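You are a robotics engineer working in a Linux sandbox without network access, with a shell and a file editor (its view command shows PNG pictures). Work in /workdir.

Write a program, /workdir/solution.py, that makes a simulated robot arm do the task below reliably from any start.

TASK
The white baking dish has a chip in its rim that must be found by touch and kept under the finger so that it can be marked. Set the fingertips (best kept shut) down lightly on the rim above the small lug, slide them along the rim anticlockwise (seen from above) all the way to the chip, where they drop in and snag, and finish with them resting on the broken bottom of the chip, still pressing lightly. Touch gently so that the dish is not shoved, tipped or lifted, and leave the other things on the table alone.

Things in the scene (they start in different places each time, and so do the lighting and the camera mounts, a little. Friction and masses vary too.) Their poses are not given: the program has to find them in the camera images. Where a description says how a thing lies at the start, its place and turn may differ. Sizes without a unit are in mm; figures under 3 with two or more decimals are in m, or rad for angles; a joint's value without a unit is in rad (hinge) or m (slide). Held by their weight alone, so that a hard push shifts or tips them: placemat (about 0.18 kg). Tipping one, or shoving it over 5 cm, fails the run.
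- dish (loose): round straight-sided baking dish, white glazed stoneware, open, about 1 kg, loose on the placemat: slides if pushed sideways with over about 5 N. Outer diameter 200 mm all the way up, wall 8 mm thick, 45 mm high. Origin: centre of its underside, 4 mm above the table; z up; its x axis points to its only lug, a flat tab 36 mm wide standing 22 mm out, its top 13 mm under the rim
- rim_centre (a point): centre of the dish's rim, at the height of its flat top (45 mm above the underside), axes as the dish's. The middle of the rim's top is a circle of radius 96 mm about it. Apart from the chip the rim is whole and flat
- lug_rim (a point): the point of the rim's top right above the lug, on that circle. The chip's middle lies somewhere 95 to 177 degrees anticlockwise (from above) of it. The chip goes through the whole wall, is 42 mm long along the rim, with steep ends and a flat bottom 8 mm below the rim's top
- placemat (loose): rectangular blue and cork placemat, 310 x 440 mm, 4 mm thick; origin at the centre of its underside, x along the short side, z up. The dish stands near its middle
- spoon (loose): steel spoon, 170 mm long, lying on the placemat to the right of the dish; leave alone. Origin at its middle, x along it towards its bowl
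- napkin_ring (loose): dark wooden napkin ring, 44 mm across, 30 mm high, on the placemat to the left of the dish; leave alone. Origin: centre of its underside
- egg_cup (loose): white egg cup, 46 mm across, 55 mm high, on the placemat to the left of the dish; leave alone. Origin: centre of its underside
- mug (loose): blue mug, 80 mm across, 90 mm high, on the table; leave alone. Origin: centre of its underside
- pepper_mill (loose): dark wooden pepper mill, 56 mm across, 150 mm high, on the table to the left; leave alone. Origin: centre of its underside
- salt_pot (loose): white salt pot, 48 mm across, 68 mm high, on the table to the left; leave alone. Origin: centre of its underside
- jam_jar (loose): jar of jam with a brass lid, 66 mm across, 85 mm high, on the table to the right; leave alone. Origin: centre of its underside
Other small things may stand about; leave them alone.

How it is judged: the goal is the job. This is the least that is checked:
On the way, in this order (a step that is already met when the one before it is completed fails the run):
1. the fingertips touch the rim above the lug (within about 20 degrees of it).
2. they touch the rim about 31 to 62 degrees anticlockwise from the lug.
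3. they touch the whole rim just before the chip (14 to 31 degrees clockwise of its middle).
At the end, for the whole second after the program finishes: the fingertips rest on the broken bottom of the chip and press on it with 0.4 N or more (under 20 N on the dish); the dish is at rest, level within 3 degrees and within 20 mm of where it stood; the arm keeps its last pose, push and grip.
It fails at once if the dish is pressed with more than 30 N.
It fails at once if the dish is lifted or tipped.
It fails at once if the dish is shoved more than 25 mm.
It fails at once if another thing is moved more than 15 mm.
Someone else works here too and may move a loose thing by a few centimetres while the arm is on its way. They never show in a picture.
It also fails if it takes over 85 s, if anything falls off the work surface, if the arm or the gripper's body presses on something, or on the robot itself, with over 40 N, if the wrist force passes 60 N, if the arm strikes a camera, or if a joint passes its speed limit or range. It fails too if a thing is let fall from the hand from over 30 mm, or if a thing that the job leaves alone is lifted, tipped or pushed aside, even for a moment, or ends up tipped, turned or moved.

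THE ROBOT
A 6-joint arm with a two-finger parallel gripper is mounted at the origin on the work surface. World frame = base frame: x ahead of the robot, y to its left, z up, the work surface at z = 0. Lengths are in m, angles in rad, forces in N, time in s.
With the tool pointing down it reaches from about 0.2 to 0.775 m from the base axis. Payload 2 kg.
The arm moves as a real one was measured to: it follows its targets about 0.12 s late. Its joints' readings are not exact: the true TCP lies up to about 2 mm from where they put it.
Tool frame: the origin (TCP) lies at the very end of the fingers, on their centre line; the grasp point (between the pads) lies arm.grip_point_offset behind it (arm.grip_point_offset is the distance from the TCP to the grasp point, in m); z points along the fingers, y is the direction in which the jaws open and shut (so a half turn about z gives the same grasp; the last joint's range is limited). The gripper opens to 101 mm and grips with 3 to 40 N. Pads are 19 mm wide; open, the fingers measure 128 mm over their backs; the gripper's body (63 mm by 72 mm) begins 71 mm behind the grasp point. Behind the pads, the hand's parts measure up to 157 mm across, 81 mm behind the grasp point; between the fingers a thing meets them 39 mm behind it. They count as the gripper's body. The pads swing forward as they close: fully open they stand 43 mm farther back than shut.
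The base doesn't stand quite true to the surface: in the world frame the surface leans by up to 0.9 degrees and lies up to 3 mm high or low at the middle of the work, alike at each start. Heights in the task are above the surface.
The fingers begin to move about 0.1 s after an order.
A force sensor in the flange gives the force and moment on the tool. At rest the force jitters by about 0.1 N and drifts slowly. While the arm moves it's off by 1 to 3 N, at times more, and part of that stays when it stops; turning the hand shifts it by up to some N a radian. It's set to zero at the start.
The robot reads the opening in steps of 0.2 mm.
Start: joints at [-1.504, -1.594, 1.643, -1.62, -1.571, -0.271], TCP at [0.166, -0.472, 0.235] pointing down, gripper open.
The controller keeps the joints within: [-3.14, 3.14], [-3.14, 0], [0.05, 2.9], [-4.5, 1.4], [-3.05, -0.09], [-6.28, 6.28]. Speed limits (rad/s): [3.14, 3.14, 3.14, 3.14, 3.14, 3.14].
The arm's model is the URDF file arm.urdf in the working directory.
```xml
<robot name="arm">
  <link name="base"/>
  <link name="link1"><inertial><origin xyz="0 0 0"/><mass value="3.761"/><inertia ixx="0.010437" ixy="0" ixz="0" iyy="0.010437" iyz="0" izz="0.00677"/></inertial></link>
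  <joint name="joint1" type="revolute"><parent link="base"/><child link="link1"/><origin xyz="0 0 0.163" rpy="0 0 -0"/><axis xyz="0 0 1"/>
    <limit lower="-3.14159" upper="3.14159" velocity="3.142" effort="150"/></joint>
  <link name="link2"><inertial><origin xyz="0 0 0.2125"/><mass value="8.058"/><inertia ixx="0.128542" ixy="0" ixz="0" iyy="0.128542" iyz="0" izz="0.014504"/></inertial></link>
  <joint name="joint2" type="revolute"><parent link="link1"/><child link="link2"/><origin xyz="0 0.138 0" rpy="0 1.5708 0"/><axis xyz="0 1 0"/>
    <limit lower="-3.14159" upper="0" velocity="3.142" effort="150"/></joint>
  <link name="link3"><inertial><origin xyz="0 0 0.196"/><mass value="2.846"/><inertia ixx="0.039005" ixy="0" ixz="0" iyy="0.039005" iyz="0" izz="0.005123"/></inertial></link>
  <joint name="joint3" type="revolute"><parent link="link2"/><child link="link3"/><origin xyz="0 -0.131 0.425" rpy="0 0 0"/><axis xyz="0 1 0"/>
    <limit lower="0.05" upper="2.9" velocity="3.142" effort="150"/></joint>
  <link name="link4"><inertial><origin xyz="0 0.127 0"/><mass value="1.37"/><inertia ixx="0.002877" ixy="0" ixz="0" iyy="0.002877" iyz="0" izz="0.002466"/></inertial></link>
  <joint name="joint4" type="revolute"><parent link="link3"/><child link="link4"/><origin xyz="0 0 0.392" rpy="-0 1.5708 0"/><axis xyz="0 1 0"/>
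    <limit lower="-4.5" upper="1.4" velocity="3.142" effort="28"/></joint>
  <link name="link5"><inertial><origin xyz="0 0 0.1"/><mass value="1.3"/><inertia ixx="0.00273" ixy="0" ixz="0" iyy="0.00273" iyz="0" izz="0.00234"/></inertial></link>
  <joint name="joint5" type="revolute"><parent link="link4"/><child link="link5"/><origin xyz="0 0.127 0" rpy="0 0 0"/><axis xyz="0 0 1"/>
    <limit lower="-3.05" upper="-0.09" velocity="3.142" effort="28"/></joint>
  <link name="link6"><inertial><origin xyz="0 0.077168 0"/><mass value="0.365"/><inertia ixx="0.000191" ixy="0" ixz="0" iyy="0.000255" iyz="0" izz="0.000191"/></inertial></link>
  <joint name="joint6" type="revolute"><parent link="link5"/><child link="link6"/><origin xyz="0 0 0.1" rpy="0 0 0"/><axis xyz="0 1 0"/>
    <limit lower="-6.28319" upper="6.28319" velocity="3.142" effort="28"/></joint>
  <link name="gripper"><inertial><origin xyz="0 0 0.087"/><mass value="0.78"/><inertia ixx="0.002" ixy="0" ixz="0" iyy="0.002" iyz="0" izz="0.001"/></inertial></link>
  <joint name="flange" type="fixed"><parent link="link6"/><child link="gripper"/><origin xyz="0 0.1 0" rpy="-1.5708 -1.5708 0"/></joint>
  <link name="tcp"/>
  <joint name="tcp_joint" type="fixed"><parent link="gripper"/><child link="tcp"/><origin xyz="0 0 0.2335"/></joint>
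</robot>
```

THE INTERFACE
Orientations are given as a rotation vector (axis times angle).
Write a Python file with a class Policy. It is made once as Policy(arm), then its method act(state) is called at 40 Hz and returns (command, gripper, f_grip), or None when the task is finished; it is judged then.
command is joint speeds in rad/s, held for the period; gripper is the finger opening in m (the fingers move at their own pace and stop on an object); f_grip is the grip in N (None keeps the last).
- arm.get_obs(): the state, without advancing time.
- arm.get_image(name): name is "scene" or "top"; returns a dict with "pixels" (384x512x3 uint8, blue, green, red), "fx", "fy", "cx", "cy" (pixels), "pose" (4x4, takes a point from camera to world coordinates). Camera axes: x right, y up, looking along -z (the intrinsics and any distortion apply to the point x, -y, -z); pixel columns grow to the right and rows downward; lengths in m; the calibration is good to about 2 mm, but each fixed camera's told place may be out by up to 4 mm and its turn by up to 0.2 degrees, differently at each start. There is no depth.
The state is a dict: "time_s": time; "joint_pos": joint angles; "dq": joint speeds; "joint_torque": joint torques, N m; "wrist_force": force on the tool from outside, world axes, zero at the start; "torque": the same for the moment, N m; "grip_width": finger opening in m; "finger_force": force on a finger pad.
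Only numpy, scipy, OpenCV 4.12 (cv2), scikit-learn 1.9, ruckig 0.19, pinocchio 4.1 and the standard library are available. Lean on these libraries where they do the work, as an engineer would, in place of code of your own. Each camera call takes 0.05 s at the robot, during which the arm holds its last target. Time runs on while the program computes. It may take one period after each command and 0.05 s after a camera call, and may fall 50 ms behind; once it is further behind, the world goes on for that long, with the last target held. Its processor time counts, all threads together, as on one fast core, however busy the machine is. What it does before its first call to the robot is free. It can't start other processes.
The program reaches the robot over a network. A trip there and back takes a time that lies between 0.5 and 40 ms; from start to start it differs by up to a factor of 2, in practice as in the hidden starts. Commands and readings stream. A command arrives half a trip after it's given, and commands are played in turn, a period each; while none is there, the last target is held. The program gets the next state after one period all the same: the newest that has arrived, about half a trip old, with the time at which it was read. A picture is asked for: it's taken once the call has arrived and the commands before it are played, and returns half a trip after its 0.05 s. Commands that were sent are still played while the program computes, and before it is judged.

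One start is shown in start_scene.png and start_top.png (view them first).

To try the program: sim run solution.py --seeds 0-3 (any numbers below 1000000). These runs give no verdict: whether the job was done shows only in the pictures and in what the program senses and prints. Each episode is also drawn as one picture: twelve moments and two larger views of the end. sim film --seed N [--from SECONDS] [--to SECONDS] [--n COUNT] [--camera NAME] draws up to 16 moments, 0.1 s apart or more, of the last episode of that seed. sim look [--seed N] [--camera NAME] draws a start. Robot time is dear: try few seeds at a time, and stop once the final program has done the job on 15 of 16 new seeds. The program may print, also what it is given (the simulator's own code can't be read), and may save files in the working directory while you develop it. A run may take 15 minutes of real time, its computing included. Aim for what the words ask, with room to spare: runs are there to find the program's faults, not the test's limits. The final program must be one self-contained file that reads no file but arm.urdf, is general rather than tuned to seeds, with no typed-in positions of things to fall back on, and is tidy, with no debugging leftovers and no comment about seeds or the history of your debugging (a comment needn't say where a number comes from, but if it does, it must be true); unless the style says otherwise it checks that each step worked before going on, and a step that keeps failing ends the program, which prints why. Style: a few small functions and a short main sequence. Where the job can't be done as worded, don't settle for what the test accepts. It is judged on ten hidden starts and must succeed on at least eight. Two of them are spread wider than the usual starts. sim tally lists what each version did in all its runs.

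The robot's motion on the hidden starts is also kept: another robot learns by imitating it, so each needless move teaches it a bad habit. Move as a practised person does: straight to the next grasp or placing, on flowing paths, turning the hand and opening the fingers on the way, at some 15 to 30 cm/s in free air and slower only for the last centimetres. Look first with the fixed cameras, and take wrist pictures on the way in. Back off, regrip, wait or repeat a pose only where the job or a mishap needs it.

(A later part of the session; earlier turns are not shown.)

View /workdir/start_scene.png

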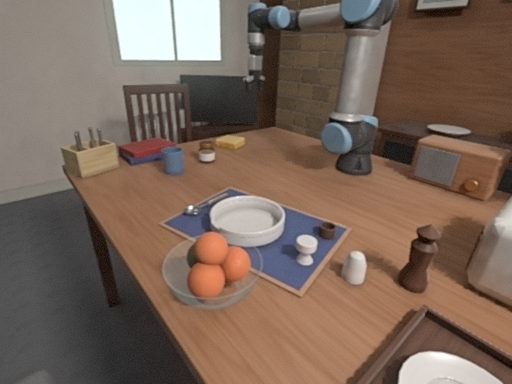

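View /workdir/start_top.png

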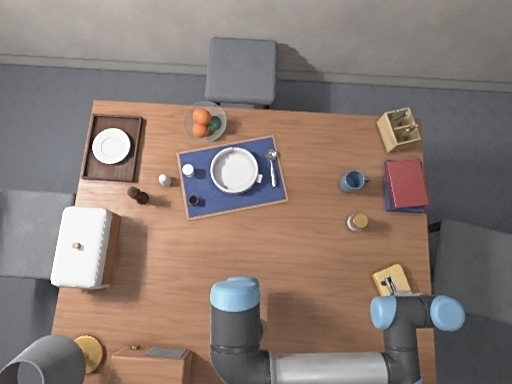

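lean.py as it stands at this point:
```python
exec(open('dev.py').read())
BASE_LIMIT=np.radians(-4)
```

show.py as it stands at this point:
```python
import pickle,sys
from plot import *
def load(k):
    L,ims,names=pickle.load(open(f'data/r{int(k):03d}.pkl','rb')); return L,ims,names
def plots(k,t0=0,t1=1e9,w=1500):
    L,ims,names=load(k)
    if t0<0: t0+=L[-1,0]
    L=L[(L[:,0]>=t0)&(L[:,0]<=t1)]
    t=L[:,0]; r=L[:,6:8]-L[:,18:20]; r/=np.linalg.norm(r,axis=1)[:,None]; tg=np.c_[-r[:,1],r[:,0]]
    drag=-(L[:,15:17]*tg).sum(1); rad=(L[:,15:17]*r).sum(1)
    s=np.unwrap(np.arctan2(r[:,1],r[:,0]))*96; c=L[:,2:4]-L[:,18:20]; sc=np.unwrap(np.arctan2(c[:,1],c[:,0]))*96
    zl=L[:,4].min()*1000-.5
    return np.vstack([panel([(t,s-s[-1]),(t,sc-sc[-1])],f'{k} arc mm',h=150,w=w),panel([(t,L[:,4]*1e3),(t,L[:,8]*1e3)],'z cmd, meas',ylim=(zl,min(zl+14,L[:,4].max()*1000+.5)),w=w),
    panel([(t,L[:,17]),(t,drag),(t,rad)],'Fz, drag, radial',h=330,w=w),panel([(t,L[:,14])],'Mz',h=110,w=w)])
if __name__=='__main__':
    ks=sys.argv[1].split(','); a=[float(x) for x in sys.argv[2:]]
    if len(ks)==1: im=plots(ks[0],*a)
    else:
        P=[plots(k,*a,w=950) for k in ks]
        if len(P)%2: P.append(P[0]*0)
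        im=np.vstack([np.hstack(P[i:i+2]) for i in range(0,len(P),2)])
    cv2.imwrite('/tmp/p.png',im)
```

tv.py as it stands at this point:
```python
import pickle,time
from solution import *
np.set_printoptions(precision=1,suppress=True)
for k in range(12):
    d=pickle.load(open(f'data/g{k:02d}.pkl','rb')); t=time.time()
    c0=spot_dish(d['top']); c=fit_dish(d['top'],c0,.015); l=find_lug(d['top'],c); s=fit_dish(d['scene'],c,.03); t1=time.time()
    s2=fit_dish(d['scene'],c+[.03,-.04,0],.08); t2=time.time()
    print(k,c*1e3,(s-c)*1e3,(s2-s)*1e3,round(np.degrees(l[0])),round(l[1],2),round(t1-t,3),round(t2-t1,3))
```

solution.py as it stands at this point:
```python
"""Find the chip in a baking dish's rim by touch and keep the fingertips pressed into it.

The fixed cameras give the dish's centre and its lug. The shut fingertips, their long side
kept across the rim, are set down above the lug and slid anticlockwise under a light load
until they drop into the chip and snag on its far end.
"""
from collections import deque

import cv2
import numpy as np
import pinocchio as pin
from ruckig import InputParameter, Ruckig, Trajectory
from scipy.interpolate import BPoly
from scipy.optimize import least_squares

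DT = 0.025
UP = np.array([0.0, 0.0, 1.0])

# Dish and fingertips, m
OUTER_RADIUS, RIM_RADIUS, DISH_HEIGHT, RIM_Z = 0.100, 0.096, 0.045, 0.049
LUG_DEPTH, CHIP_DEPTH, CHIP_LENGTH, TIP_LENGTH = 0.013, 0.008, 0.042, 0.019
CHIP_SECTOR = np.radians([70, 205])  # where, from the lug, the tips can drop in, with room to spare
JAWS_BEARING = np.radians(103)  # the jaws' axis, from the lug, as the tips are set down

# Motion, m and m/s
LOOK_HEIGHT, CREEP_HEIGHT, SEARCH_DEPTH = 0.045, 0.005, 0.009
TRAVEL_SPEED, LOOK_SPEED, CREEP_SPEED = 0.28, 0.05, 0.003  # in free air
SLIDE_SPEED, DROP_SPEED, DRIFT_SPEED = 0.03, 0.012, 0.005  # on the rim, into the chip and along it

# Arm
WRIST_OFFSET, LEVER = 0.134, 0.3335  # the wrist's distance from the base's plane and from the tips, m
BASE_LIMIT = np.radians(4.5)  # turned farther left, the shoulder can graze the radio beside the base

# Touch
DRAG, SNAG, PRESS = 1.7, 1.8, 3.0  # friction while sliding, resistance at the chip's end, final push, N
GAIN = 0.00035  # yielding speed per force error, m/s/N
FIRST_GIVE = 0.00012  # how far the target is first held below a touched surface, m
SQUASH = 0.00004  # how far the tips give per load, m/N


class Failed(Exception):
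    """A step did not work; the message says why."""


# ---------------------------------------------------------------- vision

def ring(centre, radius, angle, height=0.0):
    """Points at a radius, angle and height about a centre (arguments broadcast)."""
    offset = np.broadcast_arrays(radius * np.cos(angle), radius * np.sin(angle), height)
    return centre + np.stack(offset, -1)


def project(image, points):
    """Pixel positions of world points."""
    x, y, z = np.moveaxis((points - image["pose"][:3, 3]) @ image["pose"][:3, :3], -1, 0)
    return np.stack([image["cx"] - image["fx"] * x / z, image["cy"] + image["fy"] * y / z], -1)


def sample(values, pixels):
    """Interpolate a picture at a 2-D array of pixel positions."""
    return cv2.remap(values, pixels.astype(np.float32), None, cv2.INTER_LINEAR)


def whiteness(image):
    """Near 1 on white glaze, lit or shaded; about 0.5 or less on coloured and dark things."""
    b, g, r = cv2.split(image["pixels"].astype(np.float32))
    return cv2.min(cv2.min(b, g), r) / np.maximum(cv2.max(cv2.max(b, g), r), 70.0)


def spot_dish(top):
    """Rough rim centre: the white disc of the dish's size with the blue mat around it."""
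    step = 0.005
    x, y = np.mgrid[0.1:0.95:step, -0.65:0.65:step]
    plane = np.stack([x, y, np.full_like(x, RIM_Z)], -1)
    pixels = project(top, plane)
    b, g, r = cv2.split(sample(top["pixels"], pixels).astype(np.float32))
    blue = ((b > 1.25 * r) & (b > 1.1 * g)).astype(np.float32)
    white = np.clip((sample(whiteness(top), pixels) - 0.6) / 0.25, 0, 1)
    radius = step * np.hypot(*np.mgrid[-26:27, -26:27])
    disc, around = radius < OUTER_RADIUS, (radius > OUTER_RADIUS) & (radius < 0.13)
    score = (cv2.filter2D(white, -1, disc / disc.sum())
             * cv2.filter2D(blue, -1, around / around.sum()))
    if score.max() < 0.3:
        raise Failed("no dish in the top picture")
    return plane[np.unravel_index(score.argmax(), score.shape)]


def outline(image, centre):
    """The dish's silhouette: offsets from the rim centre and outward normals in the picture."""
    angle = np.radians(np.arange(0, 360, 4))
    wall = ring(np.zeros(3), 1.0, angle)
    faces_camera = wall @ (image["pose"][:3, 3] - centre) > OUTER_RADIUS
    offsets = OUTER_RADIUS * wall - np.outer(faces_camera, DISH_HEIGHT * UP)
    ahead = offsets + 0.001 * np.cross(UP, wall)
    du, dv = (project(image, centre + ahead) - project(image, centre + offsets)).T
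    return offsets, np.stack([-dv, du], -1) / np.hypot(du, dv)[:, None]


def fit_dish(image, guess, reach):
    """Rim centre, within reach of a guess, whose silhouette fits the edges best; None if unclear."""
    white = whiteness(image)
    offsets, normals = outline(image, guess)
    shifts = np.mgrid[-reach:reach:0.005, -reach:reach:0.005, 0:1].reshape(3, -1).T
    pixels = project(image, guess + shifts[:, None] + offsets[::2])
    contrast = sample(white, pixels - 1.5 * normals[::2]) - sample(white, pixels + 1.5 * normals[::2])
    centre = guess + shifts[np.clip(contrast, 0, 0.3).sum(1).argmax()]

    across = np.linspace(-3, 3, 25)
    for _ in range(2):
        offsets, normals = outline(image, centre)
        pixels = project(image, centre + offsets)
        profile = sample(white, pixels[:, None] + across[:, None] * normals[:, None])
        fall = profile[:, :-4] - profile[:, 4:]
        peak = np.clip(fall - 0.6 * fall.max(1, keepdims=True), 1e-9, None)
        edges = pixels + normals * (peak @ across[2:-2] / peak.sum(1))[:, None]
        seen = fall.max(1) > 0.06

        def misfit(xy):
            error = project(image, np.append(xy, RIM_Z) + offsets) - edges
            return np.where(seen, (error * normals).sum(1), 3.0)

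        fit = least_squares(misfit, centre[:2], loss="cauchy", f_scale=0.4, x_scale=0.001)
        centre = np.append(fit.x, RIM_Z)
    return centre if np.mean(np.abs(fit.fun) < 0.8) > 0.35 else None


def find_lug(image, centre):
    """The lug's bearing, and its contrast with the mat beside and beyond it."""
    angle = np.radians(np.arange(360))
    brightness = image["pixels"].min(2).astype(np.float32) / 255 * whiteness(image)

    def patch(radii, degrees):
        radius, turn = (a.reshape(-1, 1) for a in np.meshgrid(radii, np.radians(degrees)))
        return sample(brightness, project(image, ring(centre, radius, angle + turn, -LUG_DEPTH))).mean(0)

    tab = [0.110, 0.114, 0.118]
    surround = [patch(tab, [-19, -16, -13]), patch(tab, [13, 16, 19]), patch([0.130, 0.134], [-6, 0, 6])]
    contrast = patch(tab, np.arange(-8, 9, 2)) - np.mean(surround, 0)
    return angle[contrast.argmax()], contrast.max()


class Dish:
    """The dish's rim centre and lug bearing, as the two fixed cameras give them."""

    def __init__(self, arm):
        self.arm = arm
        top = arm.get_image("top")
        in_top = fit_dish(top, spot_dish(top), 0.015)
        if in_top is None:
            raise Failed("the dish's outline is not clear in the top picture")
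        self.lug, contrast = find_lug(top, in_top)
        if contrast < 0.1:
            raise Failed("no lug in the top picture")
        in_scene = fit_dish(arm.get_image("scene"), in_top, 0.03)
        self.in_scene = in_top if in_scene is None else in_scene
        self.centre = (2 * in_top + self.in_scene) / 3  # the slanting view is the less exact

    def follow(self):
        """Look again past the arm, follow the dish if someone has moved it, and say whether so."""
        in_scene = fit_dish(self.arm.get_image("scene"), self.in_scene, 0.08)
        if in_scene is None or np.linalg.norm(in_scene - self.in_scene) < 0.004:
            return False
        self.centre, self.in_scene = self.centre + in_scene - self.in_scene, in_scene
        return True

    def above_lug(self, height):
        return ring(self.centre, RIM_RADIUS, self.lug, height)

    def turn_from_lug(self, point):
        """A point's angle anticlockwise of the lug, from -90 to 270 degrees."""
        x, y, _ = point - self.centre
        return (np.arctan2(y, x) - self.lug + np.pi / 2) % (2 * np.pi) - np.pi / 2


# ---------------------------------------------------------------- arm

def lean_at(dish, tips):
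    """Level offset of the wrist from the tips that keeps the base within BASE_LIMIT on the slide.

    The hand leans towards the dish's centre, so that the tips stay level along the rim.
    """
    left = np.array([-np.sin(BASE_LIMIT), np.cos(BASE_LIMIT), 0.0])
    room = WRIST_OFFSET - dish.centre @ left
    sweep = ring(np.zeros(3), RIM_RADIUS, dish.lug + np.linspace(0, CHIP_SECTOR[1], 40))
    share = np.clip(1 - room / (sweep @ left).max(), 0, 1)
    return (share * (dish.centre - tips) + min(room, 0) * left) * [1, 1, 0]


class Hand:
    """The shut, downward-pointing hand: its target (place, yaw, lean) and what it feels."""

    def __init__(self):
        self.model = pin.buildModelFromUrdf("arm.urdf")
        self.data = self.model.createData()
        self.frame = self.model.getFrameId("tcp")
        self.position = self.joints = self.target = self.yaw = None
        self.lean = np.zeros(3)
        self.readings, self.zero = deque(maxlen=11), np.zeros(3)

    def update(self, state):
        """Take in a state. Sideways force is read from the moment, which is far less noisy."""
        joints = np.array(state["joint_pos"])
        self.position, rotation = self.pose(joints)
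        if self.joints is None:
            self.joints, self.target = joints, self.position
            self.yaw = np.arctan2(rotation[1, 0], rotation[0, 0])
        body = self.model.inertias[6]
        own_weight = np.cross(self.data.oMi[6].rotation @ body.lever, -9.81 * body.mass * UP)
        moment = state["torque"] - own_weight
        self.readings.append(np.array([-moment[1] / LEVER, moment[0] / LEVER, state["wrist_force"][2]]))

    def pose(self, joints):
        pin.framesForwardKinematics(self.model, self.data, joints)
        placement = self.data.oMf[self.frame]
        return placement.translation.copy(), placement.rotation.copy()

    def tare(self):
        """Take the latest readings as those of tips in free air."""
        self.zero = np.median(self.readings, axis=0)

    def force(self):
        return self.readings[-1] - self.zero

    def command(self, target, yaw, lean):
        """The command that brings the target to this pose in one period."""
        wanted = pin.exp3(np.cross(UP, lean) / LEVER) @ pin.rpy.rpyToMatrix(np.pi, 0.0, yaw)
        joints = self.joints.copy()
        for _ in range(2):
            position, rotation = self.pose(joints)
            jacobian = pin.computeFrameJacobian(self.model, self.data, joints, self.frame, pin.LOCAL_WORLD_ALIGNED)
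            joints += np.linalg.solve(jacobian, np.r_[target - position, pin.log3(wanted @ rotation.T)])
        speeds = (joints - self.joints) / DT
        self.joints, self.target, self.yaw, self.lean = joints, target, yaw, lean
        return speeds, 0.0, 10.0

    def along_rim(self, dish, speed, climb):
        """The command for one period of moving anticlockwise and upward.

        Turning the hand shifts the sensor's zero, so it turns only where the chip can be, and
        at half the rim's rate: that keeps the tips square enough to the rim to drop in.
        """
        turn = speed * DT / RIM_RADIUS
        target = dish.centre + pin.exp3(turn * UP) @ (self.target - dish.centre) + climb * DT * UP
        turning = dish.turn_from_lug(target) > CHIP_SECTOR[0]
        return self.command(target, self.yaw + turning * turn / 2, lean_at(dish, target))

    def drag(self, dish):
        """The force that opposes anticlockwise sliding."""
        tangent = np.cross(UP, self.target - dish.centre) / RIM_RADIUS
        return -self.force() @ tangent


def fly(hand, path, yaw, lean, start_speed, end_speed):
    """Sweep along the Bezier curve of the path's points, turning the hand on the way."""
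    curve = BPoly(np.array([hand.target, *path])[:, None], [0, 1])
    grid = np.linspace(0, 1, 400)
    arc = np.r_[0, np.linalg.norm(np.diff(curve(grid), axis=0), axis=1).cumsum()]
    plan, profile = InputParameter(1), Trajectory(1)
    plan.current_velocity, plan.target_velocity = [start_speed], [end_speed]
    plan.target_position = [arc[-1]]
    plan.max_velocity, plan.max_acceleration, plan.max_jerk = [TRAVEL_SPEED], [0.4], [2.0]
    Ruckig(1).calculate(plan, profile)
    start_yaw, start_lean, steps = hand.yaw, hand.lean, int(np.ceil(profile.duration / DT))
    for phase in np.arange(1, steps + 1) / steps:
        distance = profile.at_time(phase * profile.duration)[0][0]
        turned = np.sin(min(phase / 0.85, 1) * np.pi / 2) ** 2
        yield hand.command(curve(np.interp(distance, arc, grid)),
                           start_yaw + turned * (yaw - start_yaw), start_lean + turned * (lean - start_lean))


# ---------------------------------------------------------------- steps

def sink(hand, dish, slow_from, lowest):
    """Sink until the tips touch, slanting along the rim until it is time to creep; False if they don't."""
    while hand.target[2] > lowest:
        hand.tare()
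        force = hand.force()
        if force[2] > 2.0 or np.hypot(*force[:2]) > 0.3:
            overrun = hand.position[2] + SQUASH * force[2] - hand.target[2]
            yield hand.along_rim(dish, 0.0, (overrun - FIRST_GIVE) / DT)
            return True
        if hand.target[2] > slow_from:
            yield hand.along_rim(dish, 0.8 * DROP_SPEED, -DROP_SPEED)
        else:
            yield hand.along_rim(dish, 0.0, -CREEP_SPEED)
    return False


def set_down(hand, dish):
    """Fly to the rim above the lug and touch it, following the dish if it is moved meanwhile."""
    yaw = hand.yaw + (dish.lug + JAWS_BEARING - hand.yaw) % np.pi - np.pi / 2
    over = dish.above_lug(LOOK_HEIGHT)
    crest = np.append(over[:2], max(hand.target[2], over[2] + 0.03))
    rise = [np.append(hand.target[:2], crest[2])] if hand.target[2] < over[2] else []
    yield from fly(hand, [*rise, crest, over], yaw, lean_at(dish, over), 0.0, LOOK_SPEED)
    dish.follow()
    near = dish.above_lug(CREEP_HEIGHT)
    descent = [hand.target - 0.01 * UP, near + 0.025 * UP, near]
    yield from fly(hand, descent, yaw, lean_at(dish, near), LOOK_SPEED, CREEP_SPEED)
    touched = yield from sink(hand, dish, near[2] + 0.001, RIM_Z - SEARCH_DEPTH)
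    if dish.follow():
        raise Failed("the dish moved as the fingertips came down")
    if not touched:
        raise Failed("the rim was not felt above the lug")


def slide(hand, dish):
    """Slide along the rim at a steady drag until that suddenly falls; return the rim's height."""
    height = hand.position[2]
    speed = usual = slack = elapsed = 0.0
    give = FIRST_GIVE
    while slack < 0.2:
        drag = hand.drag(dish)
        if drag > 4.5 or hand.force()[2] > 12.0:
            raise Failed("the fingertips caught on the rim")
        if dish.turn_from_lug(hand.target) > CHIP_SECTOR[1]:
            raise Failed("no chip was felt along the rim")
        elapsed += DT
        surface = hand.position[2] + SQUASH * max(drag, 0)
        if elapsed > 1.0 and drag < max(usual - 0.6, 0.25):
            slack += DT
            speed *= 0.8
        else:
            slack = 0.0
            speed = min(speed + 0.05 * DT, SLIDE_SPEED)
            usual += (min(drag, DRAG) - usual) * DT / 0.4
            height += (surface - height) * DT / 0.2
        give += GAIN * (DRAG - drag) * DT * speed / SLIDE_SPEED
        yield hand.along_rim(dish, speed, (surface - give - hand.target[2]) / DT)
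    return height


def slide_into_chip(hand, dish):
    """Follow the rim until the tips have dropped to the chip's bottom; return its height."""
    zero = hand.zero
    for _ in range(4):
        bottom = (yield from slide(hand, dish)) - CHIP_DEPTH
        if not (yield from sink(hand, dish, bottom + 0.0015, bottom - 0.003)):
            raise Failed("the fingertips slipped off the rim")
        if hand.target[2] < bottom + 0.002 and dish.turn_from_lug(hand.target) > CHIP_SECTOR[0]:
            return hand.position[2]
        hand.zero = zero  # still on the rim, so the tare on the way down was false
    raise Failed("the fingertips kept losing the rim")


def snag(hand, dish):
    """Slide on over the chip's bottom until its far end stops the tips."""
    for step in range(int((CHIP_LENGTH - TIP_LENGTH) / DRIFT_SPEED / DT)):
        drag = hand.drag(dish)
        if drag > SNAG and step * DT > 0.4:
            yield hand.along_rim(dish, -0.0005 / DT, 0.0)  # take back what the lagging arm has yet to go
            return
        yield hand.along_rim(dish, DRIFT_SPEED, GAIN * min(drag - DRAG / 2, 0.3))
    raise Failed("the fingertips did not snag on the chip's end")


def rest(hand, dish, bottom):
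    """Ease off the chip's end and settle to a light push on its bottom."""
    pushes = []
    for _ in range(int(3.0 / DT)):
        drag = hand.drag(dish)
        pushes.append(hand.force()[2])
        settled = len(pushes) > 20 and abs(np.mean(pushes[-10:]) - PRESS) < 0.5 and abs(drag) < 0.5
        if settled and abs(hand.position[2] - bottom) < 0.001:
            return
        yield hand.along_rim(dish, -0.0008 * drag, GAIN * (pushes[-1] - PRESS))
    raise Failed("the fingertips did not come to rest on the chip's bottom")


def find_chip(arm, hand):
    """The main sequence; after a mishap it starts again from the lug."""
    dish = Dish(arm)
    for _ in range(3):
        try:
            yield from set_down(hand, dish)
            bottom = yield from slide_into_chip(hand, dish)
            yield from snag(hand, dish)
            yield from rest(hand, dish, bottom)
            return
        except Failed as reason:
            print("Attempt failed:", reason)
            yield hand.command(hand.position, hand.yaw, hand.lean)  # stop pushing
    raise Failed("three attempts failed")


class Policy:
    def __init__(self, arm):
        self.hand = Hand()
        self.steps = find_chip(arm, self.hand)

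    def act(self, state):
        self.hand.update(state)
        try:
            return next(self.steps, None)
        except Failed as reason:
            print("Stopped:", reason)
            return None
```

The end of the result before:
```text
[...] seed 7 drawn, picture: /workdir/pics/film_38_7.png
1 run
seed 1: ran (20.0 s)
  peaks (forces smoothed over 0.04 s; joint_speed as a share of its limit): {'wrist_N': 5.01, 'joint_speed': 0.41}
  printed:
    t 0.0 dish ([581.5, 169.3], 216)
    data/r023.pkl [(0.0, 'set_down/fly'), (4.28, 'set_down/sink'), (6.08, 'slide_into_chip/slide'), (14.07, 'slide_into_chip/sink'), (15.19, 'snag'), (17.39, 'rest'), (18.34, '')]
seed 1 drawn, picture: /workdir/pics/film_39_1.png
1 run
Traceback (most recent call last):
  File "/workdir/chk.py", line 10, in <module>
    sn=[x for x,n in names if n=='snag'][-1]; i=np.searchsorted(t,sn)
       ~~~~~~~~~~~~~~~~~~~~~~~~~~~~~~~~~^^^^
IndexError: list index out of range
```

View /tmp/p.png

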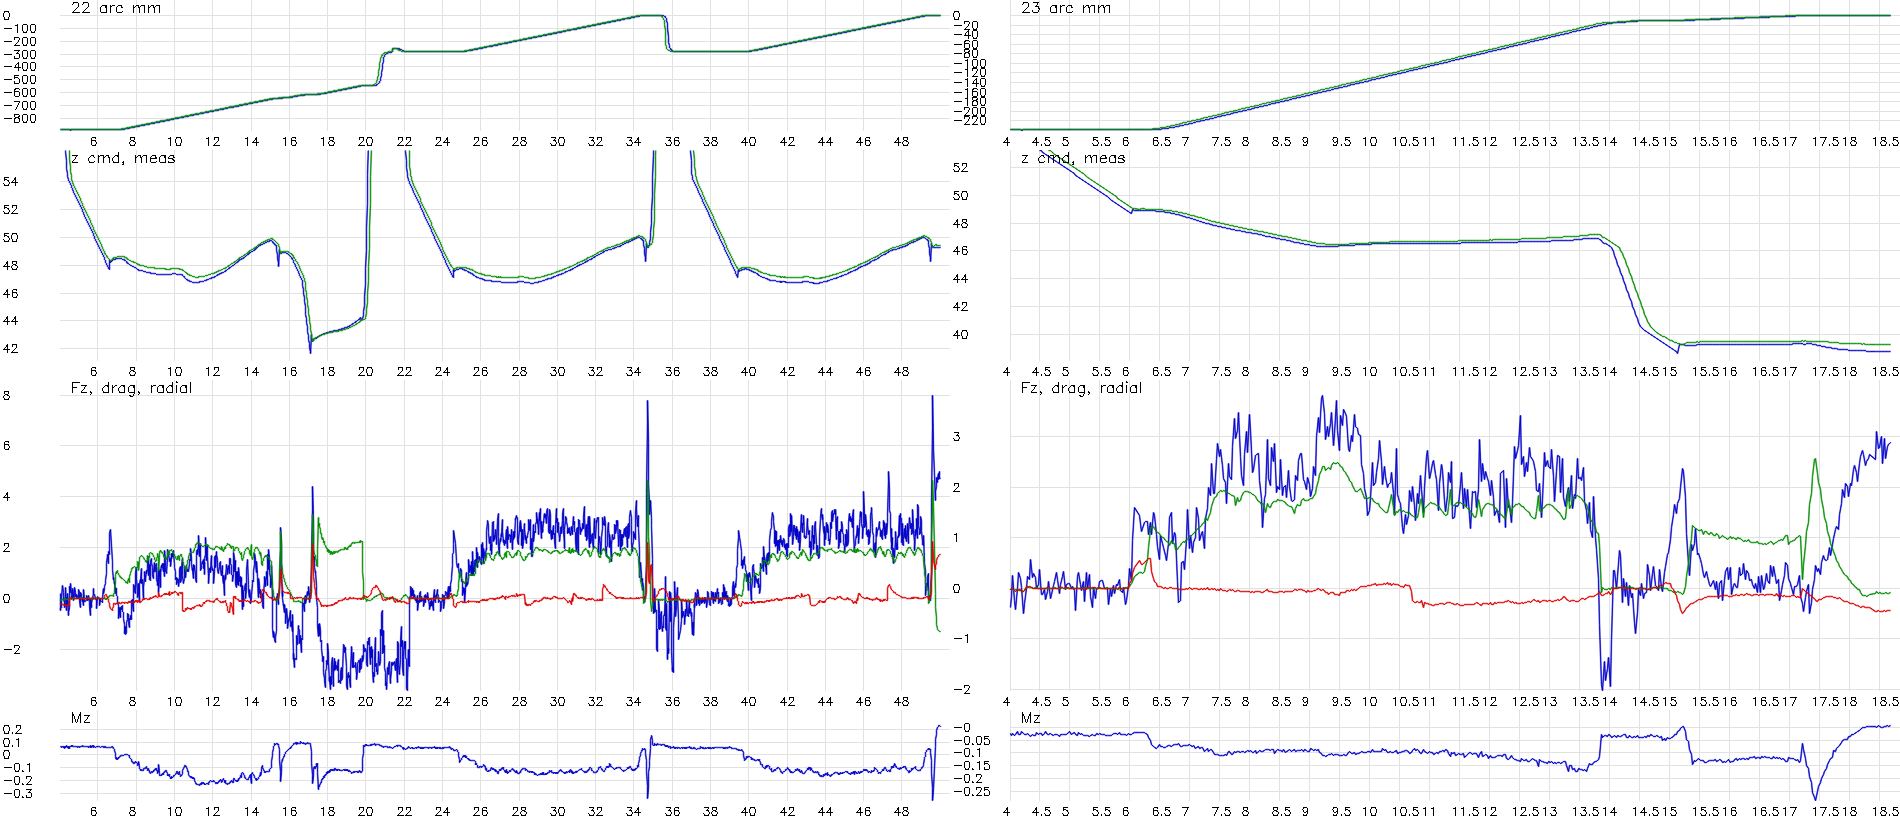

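```bash
cd /workdir; python3 - <<'E'
s=open('solution.py').read()
def rep(a,b):
    global s
    assert a in s,a
    s=s.replace(a,b)
rep("(b > 1.25 * r) & (b > 1.1 * g)","(b > 1.15 * r) & (b > 1.08 * g)")
rep('''    score = (cv2.filter2D(white, -1, disc / disc.sum())
             * cv2.filter2D(blue, -1, around / around.sum()))
''','''    disc, around = disc / disc.sum(), around / around.sum()
    score = cv2.filter2D(white, -1, disc - around) * cv2.filter2D(blue, -1, around)
''')
rep("score.max() < 0.3","score.max() < 0.2")
rep("def slide(hand, dish):","def slide(hand, dish, top_speed):")
rep("        if drag > 4.5 or hand.force()[2] > 12.0:\n","        if drag > (3.3 if elapsed > 1.0 else 7.0) or hand.force()[2] > 14.0:\n")
rep("speed + 0.05 * DT, SLIDE_SPEED)","speed + 0.05 * DT, top_speed)")
rep("DT * speed / SLIDE_SPEED","DT * speed / top_speed")
a=s.index('    zero = hand.zero\n'); b=s.index('def snag(')
s=s[:a]+'''    zero, heights = hand.zero, []
    for speed in (SLIDE_SPEED, *[CAREFUL_SPEED] * 4):
        heights.append((yield from slide(hand, dish, speed)))
        if not (yield from sink(hand, dish, max(heights) - CHIP_DEPTH + 0.0015, heights[-1] - CHIP_DEPTH - 0.003)):
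            raise Failed("the fingertips slipped off the rim")
        if hand.target[2] < heights[-1] - CHIP_DEPTH / 2 and dish.turn_from_lug(hand.target) > CHIP_SECTOR[0]:
            return
        hand.zero = zero  # still on the rim or its edge, so the tare on the way down is in doubt
    raise Failed("the fingertips kept losing the rim")


'''+s[b:]
rep("dropped to the chip's bottom; return its height.","dropped to the chip's bottom.")
rep("SLIDE_SPEED, DROP_SPEED, DRIFT_SPEED = 0.03, 0.012, 0.005  # on the rim, into the chip and along it","SLIDE_SPEED, CAREFUL_SPEED = 0.03, 0.01  # on the rim, before and after a false drop\nDROP_SPEED, DRIFT_SPEED = 0.012, 0.005  # into the chip and along its bottom")
rep("DRAG, SNAG, PRESS = 1.7, 1.8, 3.0  # friction while sliding, resistance at the chip's end, final push, N","DRAG, CHIP_DRAG = 1.6, 0.6  # friction held on the rim and on the chip's bottom, N\nSNAG, PRESS = 1.3, 3.0  # resistance that marks the chip's end, and the final push, N")
rep("step * DT > 0.4","step * DT > 0.5")
rep("GAIN * min(drag - DRAG / 2, 0.3))","GAIN * np.clip(drag - CHIP_DRAG, -0.5, 0.5))")
rep("def rest(hand, dish, bottom):","def rest(hand, dish):")
rep("    pushes = []\n","    bottom, pushes = hand.position[2], []\n")
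rep("bottom = yield from slide_into_chip","yield from slide_into_chip")
rep("rest(hand, dish, bottom)","rest(hand, dish)")
open('solution.py','w').write(s)
import pickle
from solution import *
D=[pickle.load(open(f'data/g{k:02d}.pkl','rb'))['top'] for k in range(12)]
im=dict(D[0]); P=np.mean([d['pose'] for d in D],0); u,_,v=np.linalg.svd(P[:3,:3]); P[:3,:3]=u@v; im['pose']=P
code=s[s.index('def spot_dish'):s.index('    if score.max() <')]+'    return score\n'
g=dict(globals()); exec(code,g); R=[]
for f in open('looks.txt').read().split():
    im['pixels']=cv2.imread(f); sc=g['spot_dish'](im); i,j=np.unravel_index(sc.argmax(),sc.shape); m=sc.max(); sc[max(i-40,0):i+40,max(j-40,0):j+40]=0
    c0=spot_dish(im); c=fit_dish(im,c0,.015); R.append((m,sc.max(),np.abs(c-c0).max(),find_lug(im,c)[1]))
R=np.array(R); print(R.min(0),R.max(0))
E
sim run lean.py --seeds 7; sim run lean.py --seeds 8; python3 show.py 24,25 -9;  python3 chk.py 24 25
```

View /tmp/p.png

```text
[0.20691895 0.04991151 0.00094054 0.43682665] [0.79038048 0.20877655 0.01626616 0.73817241]
seed 7: ran (22.57 s)
  peaks (forces smoothed over 0.04 s; joint_speed as a share of its limit): {'wrist_N': 4.46, 'joint_speed': 0.23}
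  printed:
    t 0.0 dish ([468.1, 142.0], 351)
    data/r024.pkl [(0.0, 'set_down/fly'), (4.44, 'set_down/sink'), (6.52, 'slide_into_chip/slide'), (15.22, 'slide_into_chip/sink'), (15.37, 'slide_into_chip/slide'), (16.72, 'slide_into_chip/sink'), (17.34, 'snag'), (20.34, 'rest'), (20.89, '')]
seed 7 drawn, picture: /workdir/pics/film_40_7.png
1 run
seed 8: ran (20.43 s)
  peaks (forces smoothed over 0.04 s; joint_speed as a share of its limit): {'wrist_N': 4.76, 'joint_speed': 0.21}
  printed:
    t 0.0 dish ([551.2, 159.6], 80)
    data/r025.pkl [(0.0, 'set_down/fly'), (4.83, 'set_down/sink'), (6.96, 'slide_into_chip/slide'), (12.46, 'slide_into_chip/sink'), (12.71, 'slide_into_chip/slide'), (14.21, 'slide_into_chip/sink'), (14.88, 'snag'), (18.01, 'rest'), (18.76, '')]
seed 8 drawn, picture: /workdir/pics/film_41_8.png
1 run
24 phases 9 drag 0.6-0.6 z0 49.1 depth 5.9 turn 164 play 13.9 endF 2.9 defl 0.14 q1max -3.5 shift [0.1, 0.1, 0.4]
25 phases 9 drag 0.1-0.1 z0 47.6 depth 5.1 turn 107 play 14.4 endF 2.8 defl 0.15 q1max -3.4 shift [0.8, 0.8, 0.6]
```

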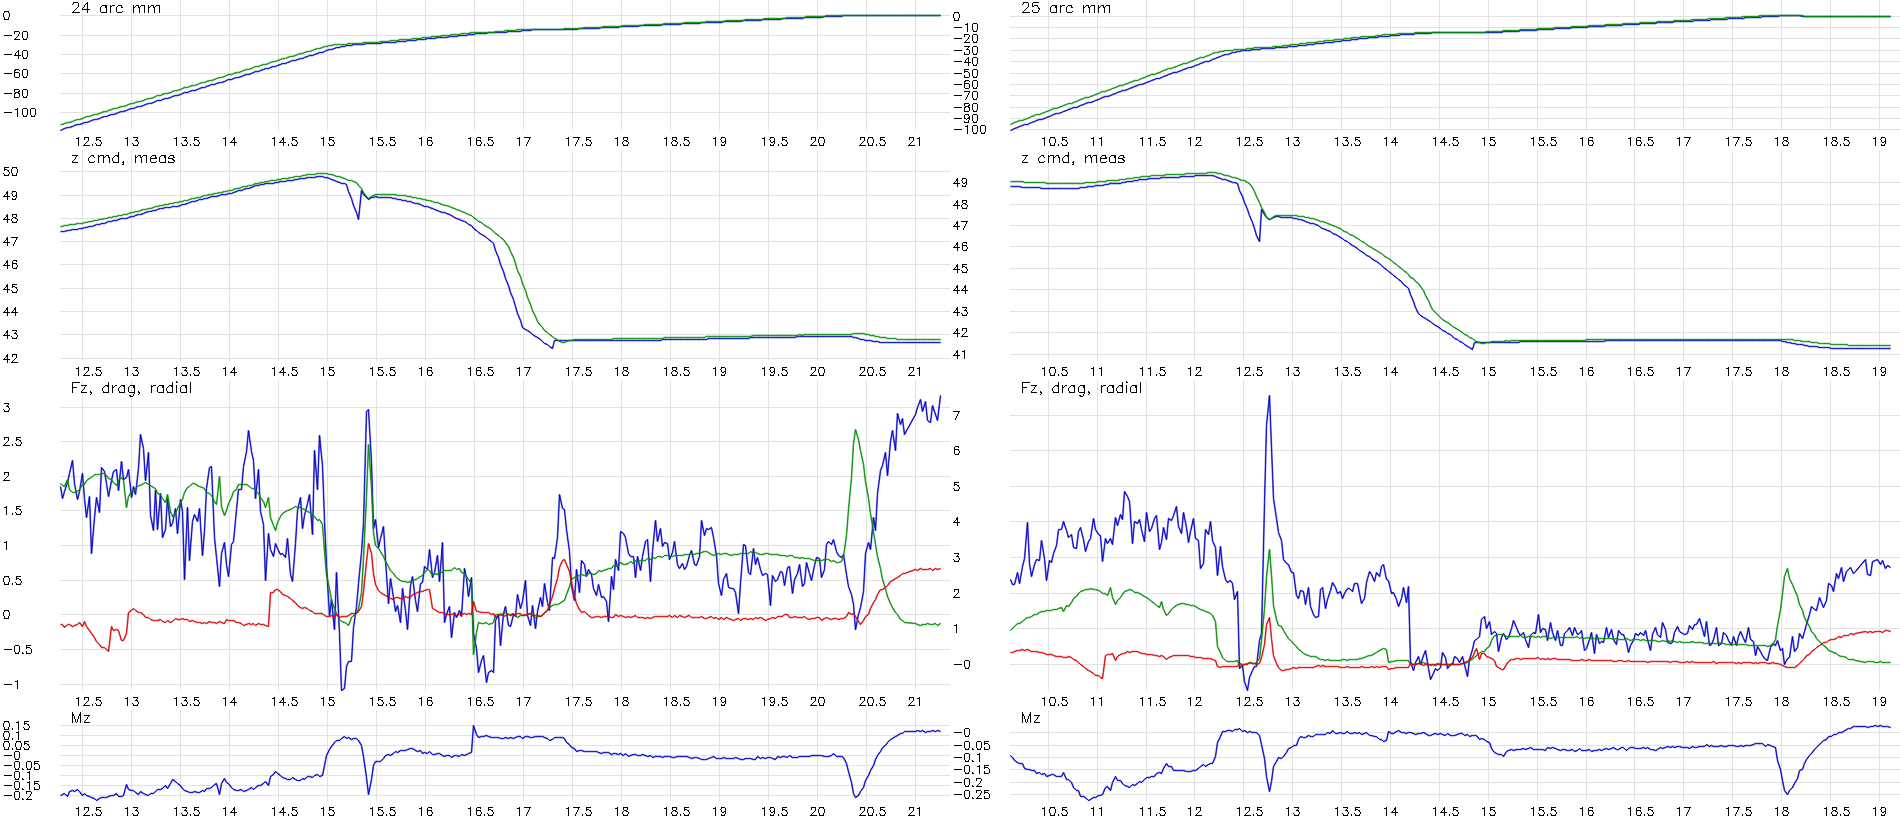

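```bash
cd /workdir; python3 - <<'E'
s=open('solution.py').read()
def rep(a,b):
    global s
    assert a in s,a
    s=s.replace(a,b)
rep('''    disc, around = disc / disc.sum(), around / around.sum()
    score = cv2.filter2D(white, -1, disc - around) * cv2.filter2D(blue, -1, around)
''','''    score = cv2.filter2D(white, -1, disc / disc.sum()) * cv2.filter2D(blue, -1, around / around.sum())
    score[np.hypot(x, y) > 0.8] = 0  # out of reach
''')
rep("score.max() < 0.2","score.max() < 0.35")
rep("np.mgrid[0.1:0.95:step, -0.65:0.65:step]","np.mgrid[0.15:0.95:step, -0.5:0.5:step]")
rep("spot_dish(top), 0.015)","spot_dish(top), 0.025)")
rep('''        if not (yield from sink(hand, dish, max(heights) - CHIP_DEPTH + 0.0015, heights[-1] - CHIP_DEPTH - 0.003)):
''','''        bottom = max(heights) - CHIP_DEPTH
        if not (yield from sink(hand, dish, bottom + 0.0015, heights[-1] - CHIP_DEPTH - 0.003)):
''')
rep("hand.target[2] < heights[-1] - CHIP_DEPTH / 2 and","hand.target[2] < bottom + 0.003 and")
open('solution.py','w').write(s)
import pickle
from solution import *
D=[pickle.load(open(f'data/g{k:02d}.pkl','rb'))['top'] for k in range(12)]
im=dict(D[0]); P=np.mean([d['pose'] for d in D],0); u,_,v=np.linalg.svd(P[:3,:3]); P[:3,:3]=u@v; im['pose']=P
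code=s[s.index('def spot_dish'):s.index('    if score.max() <')]+'    return score\n'
g=dict(globals()); exec(code,g); R=[]
for f in open('looks.txt').read().split():
    im['pixels']=cv2.imread(f); sc=g['spot_dish'](im); i,j=np.unravel_index(sc.argmax(),sc.shape); m=sc.max(); sc[max(i-40,0):i+40,max(j-40,0):j+40]=0
    c0=spot_dish(im); c=fit_dish(im,c0,.025); R.append((m,sc.max(),np.abs(c-c0).max(),find_lug(im,c)[1]))
R=np.array(R); print(R.min(0),R.max(0))
E
cat solution.py
```

```text
[0.72146332 0.10126886 0.00094054 0.43682665] [0.94770604 0.24791196 0.01330328 0.73817241]
"""Find the chip in a baking dish's rim by touch and keep the fingertips pressed into it.

The fixed cameras give the dish's centre and its lug. The shut fingertips, their long side
kept across the rim, are set down above the lug and slid anticlockwise under a light load
until they drop into the chip and snag on its far end.
"""
from collections import deque

import cv2
import numpy as np
import pinocchio as pin
from ruckig import InputParameter, Ruckig, Trajectory
from scipy.interpolate import BPoly
from scipy.optimize import least_squares

DT = 0.025
UP = np.array([0.0, 0.0, 1.0])

# Dish and fingertips, m
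OUTER_RADIUS, RIM_RADIUS, DISH_HEIGHT, RIM_Z = 0.100, 0.096, 0.045, 0.049
LUG_DEPTH, CHIP_DEPTH, CHIP_LENGTH, TIP_LENGTH = 0.013, 0.008, 0.042, 0.019
CHIP_SECTOR = np.radians([70, 205])  # where, from the lug, the tips can drop in, with room to spare
JAWS_BEARING = np.radians(103)  # the jaws' axis, from the lug, as the tips are set down

# Motion, m and m/s
LOOK_HEIGHT, CREEP_HEIGHT, SEARCH_DEPTH = 0.045, 0.005, 0.009
TRAVEL_SPEED, LOOK_SPEED, CREEP_SPEED = 0.28, 0.05, 0.003  # in free air
SLIDE_SPEED, CAREFUL_SPEED = 0.03, 0.01  # on the rim, before and after a false drop
DROP_SPEED, DRIFT_SPEED = 0.012, 0.005  # into the chip and along its bottom

# Arm
WRIST_OFFSET, LEVER = 0.134, 0.3335  # the wrist's distance from the base's plane and from the tips, m
BASE_LIMIT = np.radians(4.5)  # turned farther left, the shoulder can graze the radio beside the base

# Touch
DRAG, CHIP_DRAG = 1.6, 0.6  # friction held on the rim and on the chip's bottom, N
SNAG, PRESS = 1.3, 3.0  # resistance that marks the chip's end, and the final push, N
GAIN = 0.00035  # yielding speed per force error, m/s/N
FIRST_GIVE = 0.00012  # how far the target is first held below a touched surface, m
SQUASH = 0.00004  # how far the tips give per load, m/N


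class Failed(Exception):
    """A step did not work; the message says why."""


# ---------------------------------------------------------------- vision

def ring(centre, radius, angle, height=0.0):
    """Points at a radius, angle and height about a centre (arguments broadcast)."""
    offset = np.broadcast_arrays(radius * np.cos(angle), radius * np.sin(angle), height)
    return centre + np.stack(offset, -1)


def project(image, points):
    """Pixel positions of world points."""
    x, y, z = np.moveaxis((points - image["pose"][:3, 3]) @ image["pose"][:3, :3], -1, 0)
    return np.stack([image["cx"] - image["fx"] * x / z, image["cy"] + image["fy"] * y / z], -1)


def sample(values, pixels):
    """Interpolate a picture at a 2-D array of pixel positions."""
    return cv2.remap(values, pixels.astype(np.float32), None, cv2.INTER_LINEAR)


def whiteness(image):
    """Near 1 on white glaze, lit or shaded; about 0.5 or less on coloured and dark things."""
    b, g, r = cv2.split(image["pixels"].astype(np.float32))
    return cv2.min(cv2.min(b, g), r) / np.maximum(cv2.max(cv2.max(b, g), r), 70.0)


def spot_dish(top):
    """Rough rim centre: the white disc of the dish's size with the blue mat around it."""
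    step = 0.005
    x, y = np.mgrid[0.15:0.95:step, -0.5:0.5:step]
    plane = np.stack([x, y, np.full_like(x, RIM_Z)], -1)
    pixels = project(top, plane)
    b, g, r = cv2.split(sample(top["pixels"], pixels).astype(np.float32))
    blue = ((b > 1.15 * r) & (b > 1.08 * g)).astype(np.float32)
    white = np.clip((sample(whiteness(top), pixels) - 0.6) / 0.25, 0, 1)
    radius = step * np.hypot(*np.mgrid[-26:27, -26:27])
    disc, around = radius < OUTER_RADIUS, (radius > OUTER_RADIUS) & (radius < 0.13)
    score = cv2.filter2D(white, -1, disc / disc.sum()) * cv2.filter2D(blue, -1, around / around.sum())
    score[np.hypot(x, y) > 0.8] = 0  # out of reach
    if score.max() < 0.35:
        raise Failed("no dish in the top picture")
    return plane[np.unravel_index(score.argmax(), score.shape)]


def outline(image, centre):
    """The dish's silhouette: offsets from the rim centre and outward normals in the picture."""
    angle = np.radians(np.arange(0, 360, 4))
    wall = ring(np.zeros(3), 1.0, angle)
    faces_camera = wall @ (image["pose"][:3, 3] - centre) > OUTER_RADIUS
    offsets = OUTER_RADIUS * wall - np.outer(faces_camera, DISH_HEIGHT * UP)
    ahead = offsets + 0.001 * np.cross(UP, wall)
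    du, dv = (project(image, centre + ahead) - project(image, centre + offsets)).T
    return offsets, np.stack([-dv, du], -1) / np.hypot(du, dv)[:, None]


def fit_dish(image, guess, reach):
    """Rim centre, within reach of a guess, whose silhouette fits the edges best; None if unclear."""
    white = whiteness(image)
    offsets, normals = outline(image, guess)
    shifts = np.mgrid[-reach:reach:0.005, -reach:reach:0.005, 0:1].reshape(3, -1).T
    pixels = project(image, guess + shifts[:, None] + offsets[::2])
    contrast = sample(white, pixels - 1.5 * normals[::2]) - sample(white, pixels + 1.5 * normals[::2])
    centre = guess + shifts[np.clip(contrast, 0, 0.3).sum(1).argmax()]

    across = np.linspace(-3, 3, 25)
    for _ in range(2):
        offsets, normals = outline(image, centre)
        pixels = project(image, centre + offsets)
        profile = sample(white, pixels[:, None] + across[:, None] * normals[:, None])
        fall = profile[:, :-4] - profile[:, 4:]
        peak = np.clip(fall - 0.6 * fall.max(1, keepdims=True), 1e-9, None)
        edges = pixels + normals * (peak @ across[2:-2] / peak.sum(1))[:, None]
        seen = fall.max(1) > 0.06

        def misfit(xy):
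            error = project(image, np.append(xy, RIM_Z) + offsets) - edges
            return np.where(seen, (error * normals).sum(1), 3.0)

        fit = least_squares(misfit, centre[:2], loss="cauchy", f_scale=0.4, x_scale=0.001)
        centre = np.append(fit.x, RIM_Z)
    return centre if np.mean(np.abs(fit.fun) < 0.8) > 0.35 else None


def find_lug(image, centre):
    """The lug's bearing, and its contrast with the mat beside and beyond it."""
    angle = np.radians(np.arange(360))
    brightness = image["pixels"].min(2).astype(np.float32) / 255 * whiteness(image)

    def patch(radii, degrees):
        radius, turn = (a.reshape(-1, 1) for a in np.meshgrid(radii, np.radians(degrees)))
        return sample(brightness, project(image, ring(centre, radius, angle + turn, -LUG_DEPTH))).mean(0)

    tab = [0.110, 0.114, 0.118]
    surround = [patch(tab, [-19, -16, -13]), patch(tab, [13, 16, 19]), patch([0.130, 0.134], [-6, 0, 6])]
    contrast = patch(tab, np.arange(-8, 9, 2)) - np.mean(surround, 0)
    return angle[contrast.argmax()], contrast.max()


class Dish:
    """The dish's rim centre and lug bearing, as the two fixed cameras give them."""

    def __init__(self, arm):
        self.arm = arm
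        top = arm.get_image("top")
        in_top = fit_dish(top, spot_dish(top), 0.025)
        if in_top is None:
            raise Failed("the dish's outline is not clear in the top picture")
        self.lug, contrast = find_lug(top, in_top)
        if contrast < 0.1:
            raise Failed("no lug in the top picture")
        in_scene = fit_dish(arm.get_image("scene"), in_top, 0.03)
        self.in_scene = in_top if in_scene is None else in_scene
        self.centre = (2 * in_top + self.in_scene) / 3  # the slanting view is the less exact

    def follow(self):
        """Look again past the arm, follow the dish if someone has moved it, and say whether so."""
        in_scene = fit_dish(self.arm.get_image("scene"), self.in_scene, 0.08)
        if in_scene is None or np.linalg.norm(in_scene - self.in_scene) < 0.004:
            return False
        self.centre, self.in_scene = self.centre + in_scene - self.in_scene, in_scene
        return True

    def above_lug(self, height):
        return ring(self.centre, RIM_RADIUS, self.lug, height)

    def turn_from_lug(self, point):
        """A point's angle anticlockwise of the lug, from -90 to 270 degrees."""
        x, y, _ = point - self.centre
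        return (np.arctan2(y, x) - self.lug + np.pi / 2) % (2 * np.pi) - np.pi / 2


# ---------------------------------------------------------------- arm

def lean_at(dish, tips):
    """Level offset of the wrist from the tips that keeps the base within BASE_LIMIT on the slide.

    The hand leans towards the dish's centre, so that the tips stay level along the rim.
    """
    left = np.array([-np.sin(BASE_LIMIT), np.cos(BASE_LIMIT), 0.0])
    room = WRIST_OFFSET - dish.centre @ left
    sweep = ring(np.zeros(3), RIM_RADIUS, dish.lug + np.linspace(0, CHIP_SECTOR[1], 40))
    share = np.clip(1 - room / (sweep @ left).max(), 0, 1)
    return (share * (dish.centre - tips) + min(room, 0) * left) * [1, 1, 0]


class Hand:
    """The shut, downward-pointing hand: its target (place, yaw, lean) and what it feels."""

    def __init__(self):
        self.model = pin.buildModelFromUrdf("arm.urdf")
        self.data = self.model.createData()
        self.frame = self.model.getFrameId("tcp")
        self.position = self.joints = self.target = self.yaw = None
        self.lean = np.zeros(3)
        self.readings, self.zero = deque(maxlen=11), np.zeros(3)

    def update(self, state):
        """Take in a state. Sideways force is read from the moment, which is far less noisy."""
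        joints = np.array(state["joint_pos"])
        self.position, rotation = self.pose(joints)
        if self.joints is None:
            self.joints, self.target = joints, self.position
            self.yaw = np.arctan2(rotation[1, 0], rotation[0, 0])
        body = self.model.inertias[6]
        own_weight = np.cross(self.data.oMi[6].rotation @ body.lever, -9.81 * body.mass * UP)
        moment = state["torque"] - own_weight
        self.readings.append(np.array([-moment[1] / LEVER, moment[0] / LEVER, state["wrist_force"][2]]))

    def pose(self, joints):
        pin.framesForwardKinematics(self.model, self.data, joints)
        placement = self.data.oMf[self.frame]
        return placement.translation.copy(), placement.rotation.copy()

    def tare(self):
        """Take the latest readings as those of tips in free air."""
        self.zero = np.median(self.readings, axis=0)

    def force(self):
        return self.readings[-1] - self.zero

    def command(self, target, yaw, lean):
        """The command that brings the target to this pose in one period."""
        wanted = pin.exp3(np.cross(UP, lean) / LEVER) @ pin.rpy.rpyToMatrix(np.pi, 0.0, yaw)
        joints = self.joints.copy()
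        for _ in range(2):
            position, rotation = self.pose(joints)
            jacobian = pin.computeFrameJacobian(self.model, self.data, joints, self.frame, pin.LOCAL_WORLD_ALIGNED)
            joints += np.linalg.solve(jacobian, np.r_[target - position, pin.log3(wanted @ rotation.T)])
        speeds = (joints - self.joints) / DT
        self.joints, self.target, self.yaw, self.lean = joints, target, yaw, lean
        return speeds, 0.0, 10.0

    def along_rim(self, dish, speed, climb):
        """The command for one period of moving anticlockwise and upward.

        Turning the hand shifts the sensor's zero, so it turns only where the chip can be, and
        at half the rim's rate: that keeps the tips square enough to the rim to drop in.
        """
        turn = speed * DT / RIM_RADIUS
        target = dish.centre + pin.exp3(turn * UP) @ (self.target - dish.centre) + climb * DT * UP
        turning = dish.turn_from_lug(target) > CHIP_SECTOR[0]
        return self.command(target, self.yaw + turning * turn / 2, lean_at(dish, target))

    def drag(self, dish):
        """The force that opposes anticlockwise sliding."""
        tangent = np.cross(UP, self.target - dish.centre) / RIM_RADIUS
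        return -self.force() @ tangent


def fly(hand, path, yaw, lean, start_speed, end_speed):
    """Sweep along the Bezier curve of the path's points, turning the hand on the way."""
    curve = BPoly(np.array([hand.target, *path])[:, None], [0, 1])
    grid = np.linspace(0, 1, 400)
    arc = np.r_[0, np.linalg.norm(np.diff(curve(grid), axis=0), axis=1).cumsum()]
    plan, profile = InputParameter(1), Trajectory(1)
    plan.current_velocity, plan.target_velocity = [start_speed], [end_speed]
    plan.target_position = [arc[-1]]
    plan.max_velocity, plan.max_acceleration, plan.max_jerk = [TRAVEL_SPEED], [0.4], [2.0]
    Ruckig(1).calculate(plan, profile)
    start_yaw, start_lean, steps = hand.yaw, hand.lean, int(np.ceil(profile.duration / DT))
    for phase in np.arange(1, steps + 1) / steps:
        distance = profile.at_time(phase * profile.duration)[0][0]
        turned = np.sin(min(phase / 0.85, 1) * np.pi / 2) ** 2
        yield hand.command(curve(np.interp(distance, arc, grid)),
                           start_yaw + turned * (yaw - start_yaw), start_lean + turned * (lean - start_lean))


# ---------------------------------------------------------------- steps

def sink(hand, dish, slow_from, lowest):
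    """Sink until the tips touch, slanting along the rim until it is time to creep; False if they don't."""
    while hand.target[2] > lowest:
        hand.tare()
        force = hand.force()
        if force[2] > 2.0 or np.hypot(*force[:2]) > 0.3:
            overrun = hand.position[2] + SQUASH * force[2] - hand.target[2]
            yield hand.along_rim(dish, 0.0, (overrun - FIRST_GIVE) / DT)
            return True
        if hand.target[2] > slow_from:
            yield hand.along_rim(dish, 0.8 * DROP_SPEED, -DROP_SPEED)
        else:
            yield hand.along_rim(dish, 0.0, -CREEP_SPEED)
    return False


def set_down(hand, dish):
    """Fly to the rim above the lug and touch it, following the dish if it is moved meanwhile."""
    yaw = hand.yaw + (dish.lug + JAWS_BEARING - hand.yaw) % np.pi - np.pi / 2
    over = dish.above_lug(LOOK_HEIGHT)
    crest = np.append(over[:2], max(hand.target[2], over[2] + 0.03))
    rise = [np.append(hand.target[:2], crest[2])] if hand.target[2] < over[2] else []
    yield from fly(hand, [*rise, crest, over], yaw, lean_at(dish, over), 0.0, LOOK_SPEED)
    dish.follow()
    near = dish.above_lug(CREEP_HEIGHT)
    descent = [hand.target - 0.01 * UP, near + 0.025 * UP, near]
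    yield from fly(hand, descent, yaw, lean_at(dish, near), LOOK_SPEED, CREEP_SPEED)
    touched = yield from sink(hand, dish, near[2] + 0.001, RIM_Z - SEARCH_DEPTH)
    if dish.follow():
        raise Failed("the dish moved as the fingertips came down")
    if not touched:
        raise Failed("the rim was not felt above the lug")


def slide(hand, dish, top_speed):
    """Slide along the rim at a steady drag until that suddenly falls; return the rim's height."""
    height = hand.position[2]
    speed = usual = slack = elapsed = 0.0
    give = FIRST_GIVE
    while slack < 0.2:
        drag = hand.drag(dish)
        if drag > (3.3 if elapsed > 1.0 else 7.0) or hand.force()[2] > 14.0:
            raise Failed("the fingertips caught on the rim")
        if dish.turn_from_lug(hand.target) > CHIP_SECTOR[1]:
            raise Failed("no chip was felt along the rim")
        elapsed += DT
        surface = hand.position[2] + SQUASH * max(drag, 0)
        if elapsed > 1.0 and drag < max(usual - 0.6, 0.25):
            slack += DT
            speed *= 0.8
        else:
            slack = 0.0
            speed = min(speed + 0.05 * DT, top_speed)
            usual += (min(drag, DRAG) - usual) * DT / 0.4
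            height += (surface - height) * DT / 0.2
        give += GAIN * (DRAG - drag) * DT * speed / top_speed
        yield hand.along_rim(dish, speed, (surface - give - hand.target[2]) / DT)
    return height


def slide_into_chip(hand, dish):
    """Follow the rim until the tips have dropped to the chip's bottom."""
    zero, heights = hand.zero, []
    for speed in (SLIDE_SPEED, *[CAREFUL_SPEED] * 4):
        heights.append((yield from slide(hand, dish, speed)))
        bottom = max(heights) - CHIP_DEPTH
        if not (yield from sink(hand, dish, bottom + 0.0015, heights[-1] - CHIP_DEPTH - 0.003)):
            raise Failed("the fingertips slipped off the rim")
        if hand.target[2] < bottom + 0.003 and dish.turn_from_lug(hand.target) > CHIP_SECTOR[0]:
            return
        hand.zero = zero  # still on the rim or its edge, so the tare on the way down is in doubt
    raise Failed("the fingertips kept losing the rim")


def snag(hand, dish):
    """Slide on over the chip's bottom until its far end stops the tips."""
    for step in range(int((CHIP_LENGTH - TIP_LENGTH) / DRIFT_SPEED / DT)):
        drag = hand.drag(dish)
        if drag > SNAG and step * DT > 0.5:
            yield hand.along_rim(dish, -0.0005 / DT, 0.0)  # take back what the lagging arm has yet to go
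            return
        yield hand.along_rim(dish, DRIFT_SPEED, GAIN * np.clip(drag - CHIP_DRAG, -0.5, 0.5))
    raise Failed("the fingertips did not snag on the chip's end")


def rest(hand, dish):
    """Ease off the chip's end and settle to a light push on its bottom."""
    bottom, pushes = hand.position[2], []
    for _ in range(int(3.0 / DT)):
        drag = hand.drag(dish)
        pushes.append(hand.force()[2])
        settled = len(pushes) > 20 and abs(np.mean(pushes[-10:]) - PRESS) < 0.5 and abs(drag) < 0.5
        if settled and abs(hand.position[2] - bottom) < 0.001:
            return
        yield hand.along_rim(dish, -0.0008 * drag, GAIN * (pushes[-1] - PRESS))
    raise Failed("the fingertips did not come to rest on the chip's bottom")


def find_chip(arm, hand):
    """The main sequence; after a mishap it starts again from the lug."""
    dish = Dish(arm)
    for _ in range(3):
        try:
            yield from set_down(hand, dish)
            yield from slide_into_chip(hand, dish)
            yield from snag(hand, dish)
            yield from rest(hand, dish)
            return
        except Failed as reason:
            print("Attempt failed:", reason)
            yield hand.command(hand.position, hand.yaw, hand.lean)  # stop pushing
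    raise Failed("three attempts failed")


class Policy:
    def __init__(self, arm):
        self.hand = Hand()
        self.steps = find_chip(arm, self.hand)

    def act(self, state):
        self.hand.update(state)
        try:
            return next(self.steps, None)
        except Failed as reason:
            print("Stopped:", reason)
            return None
```

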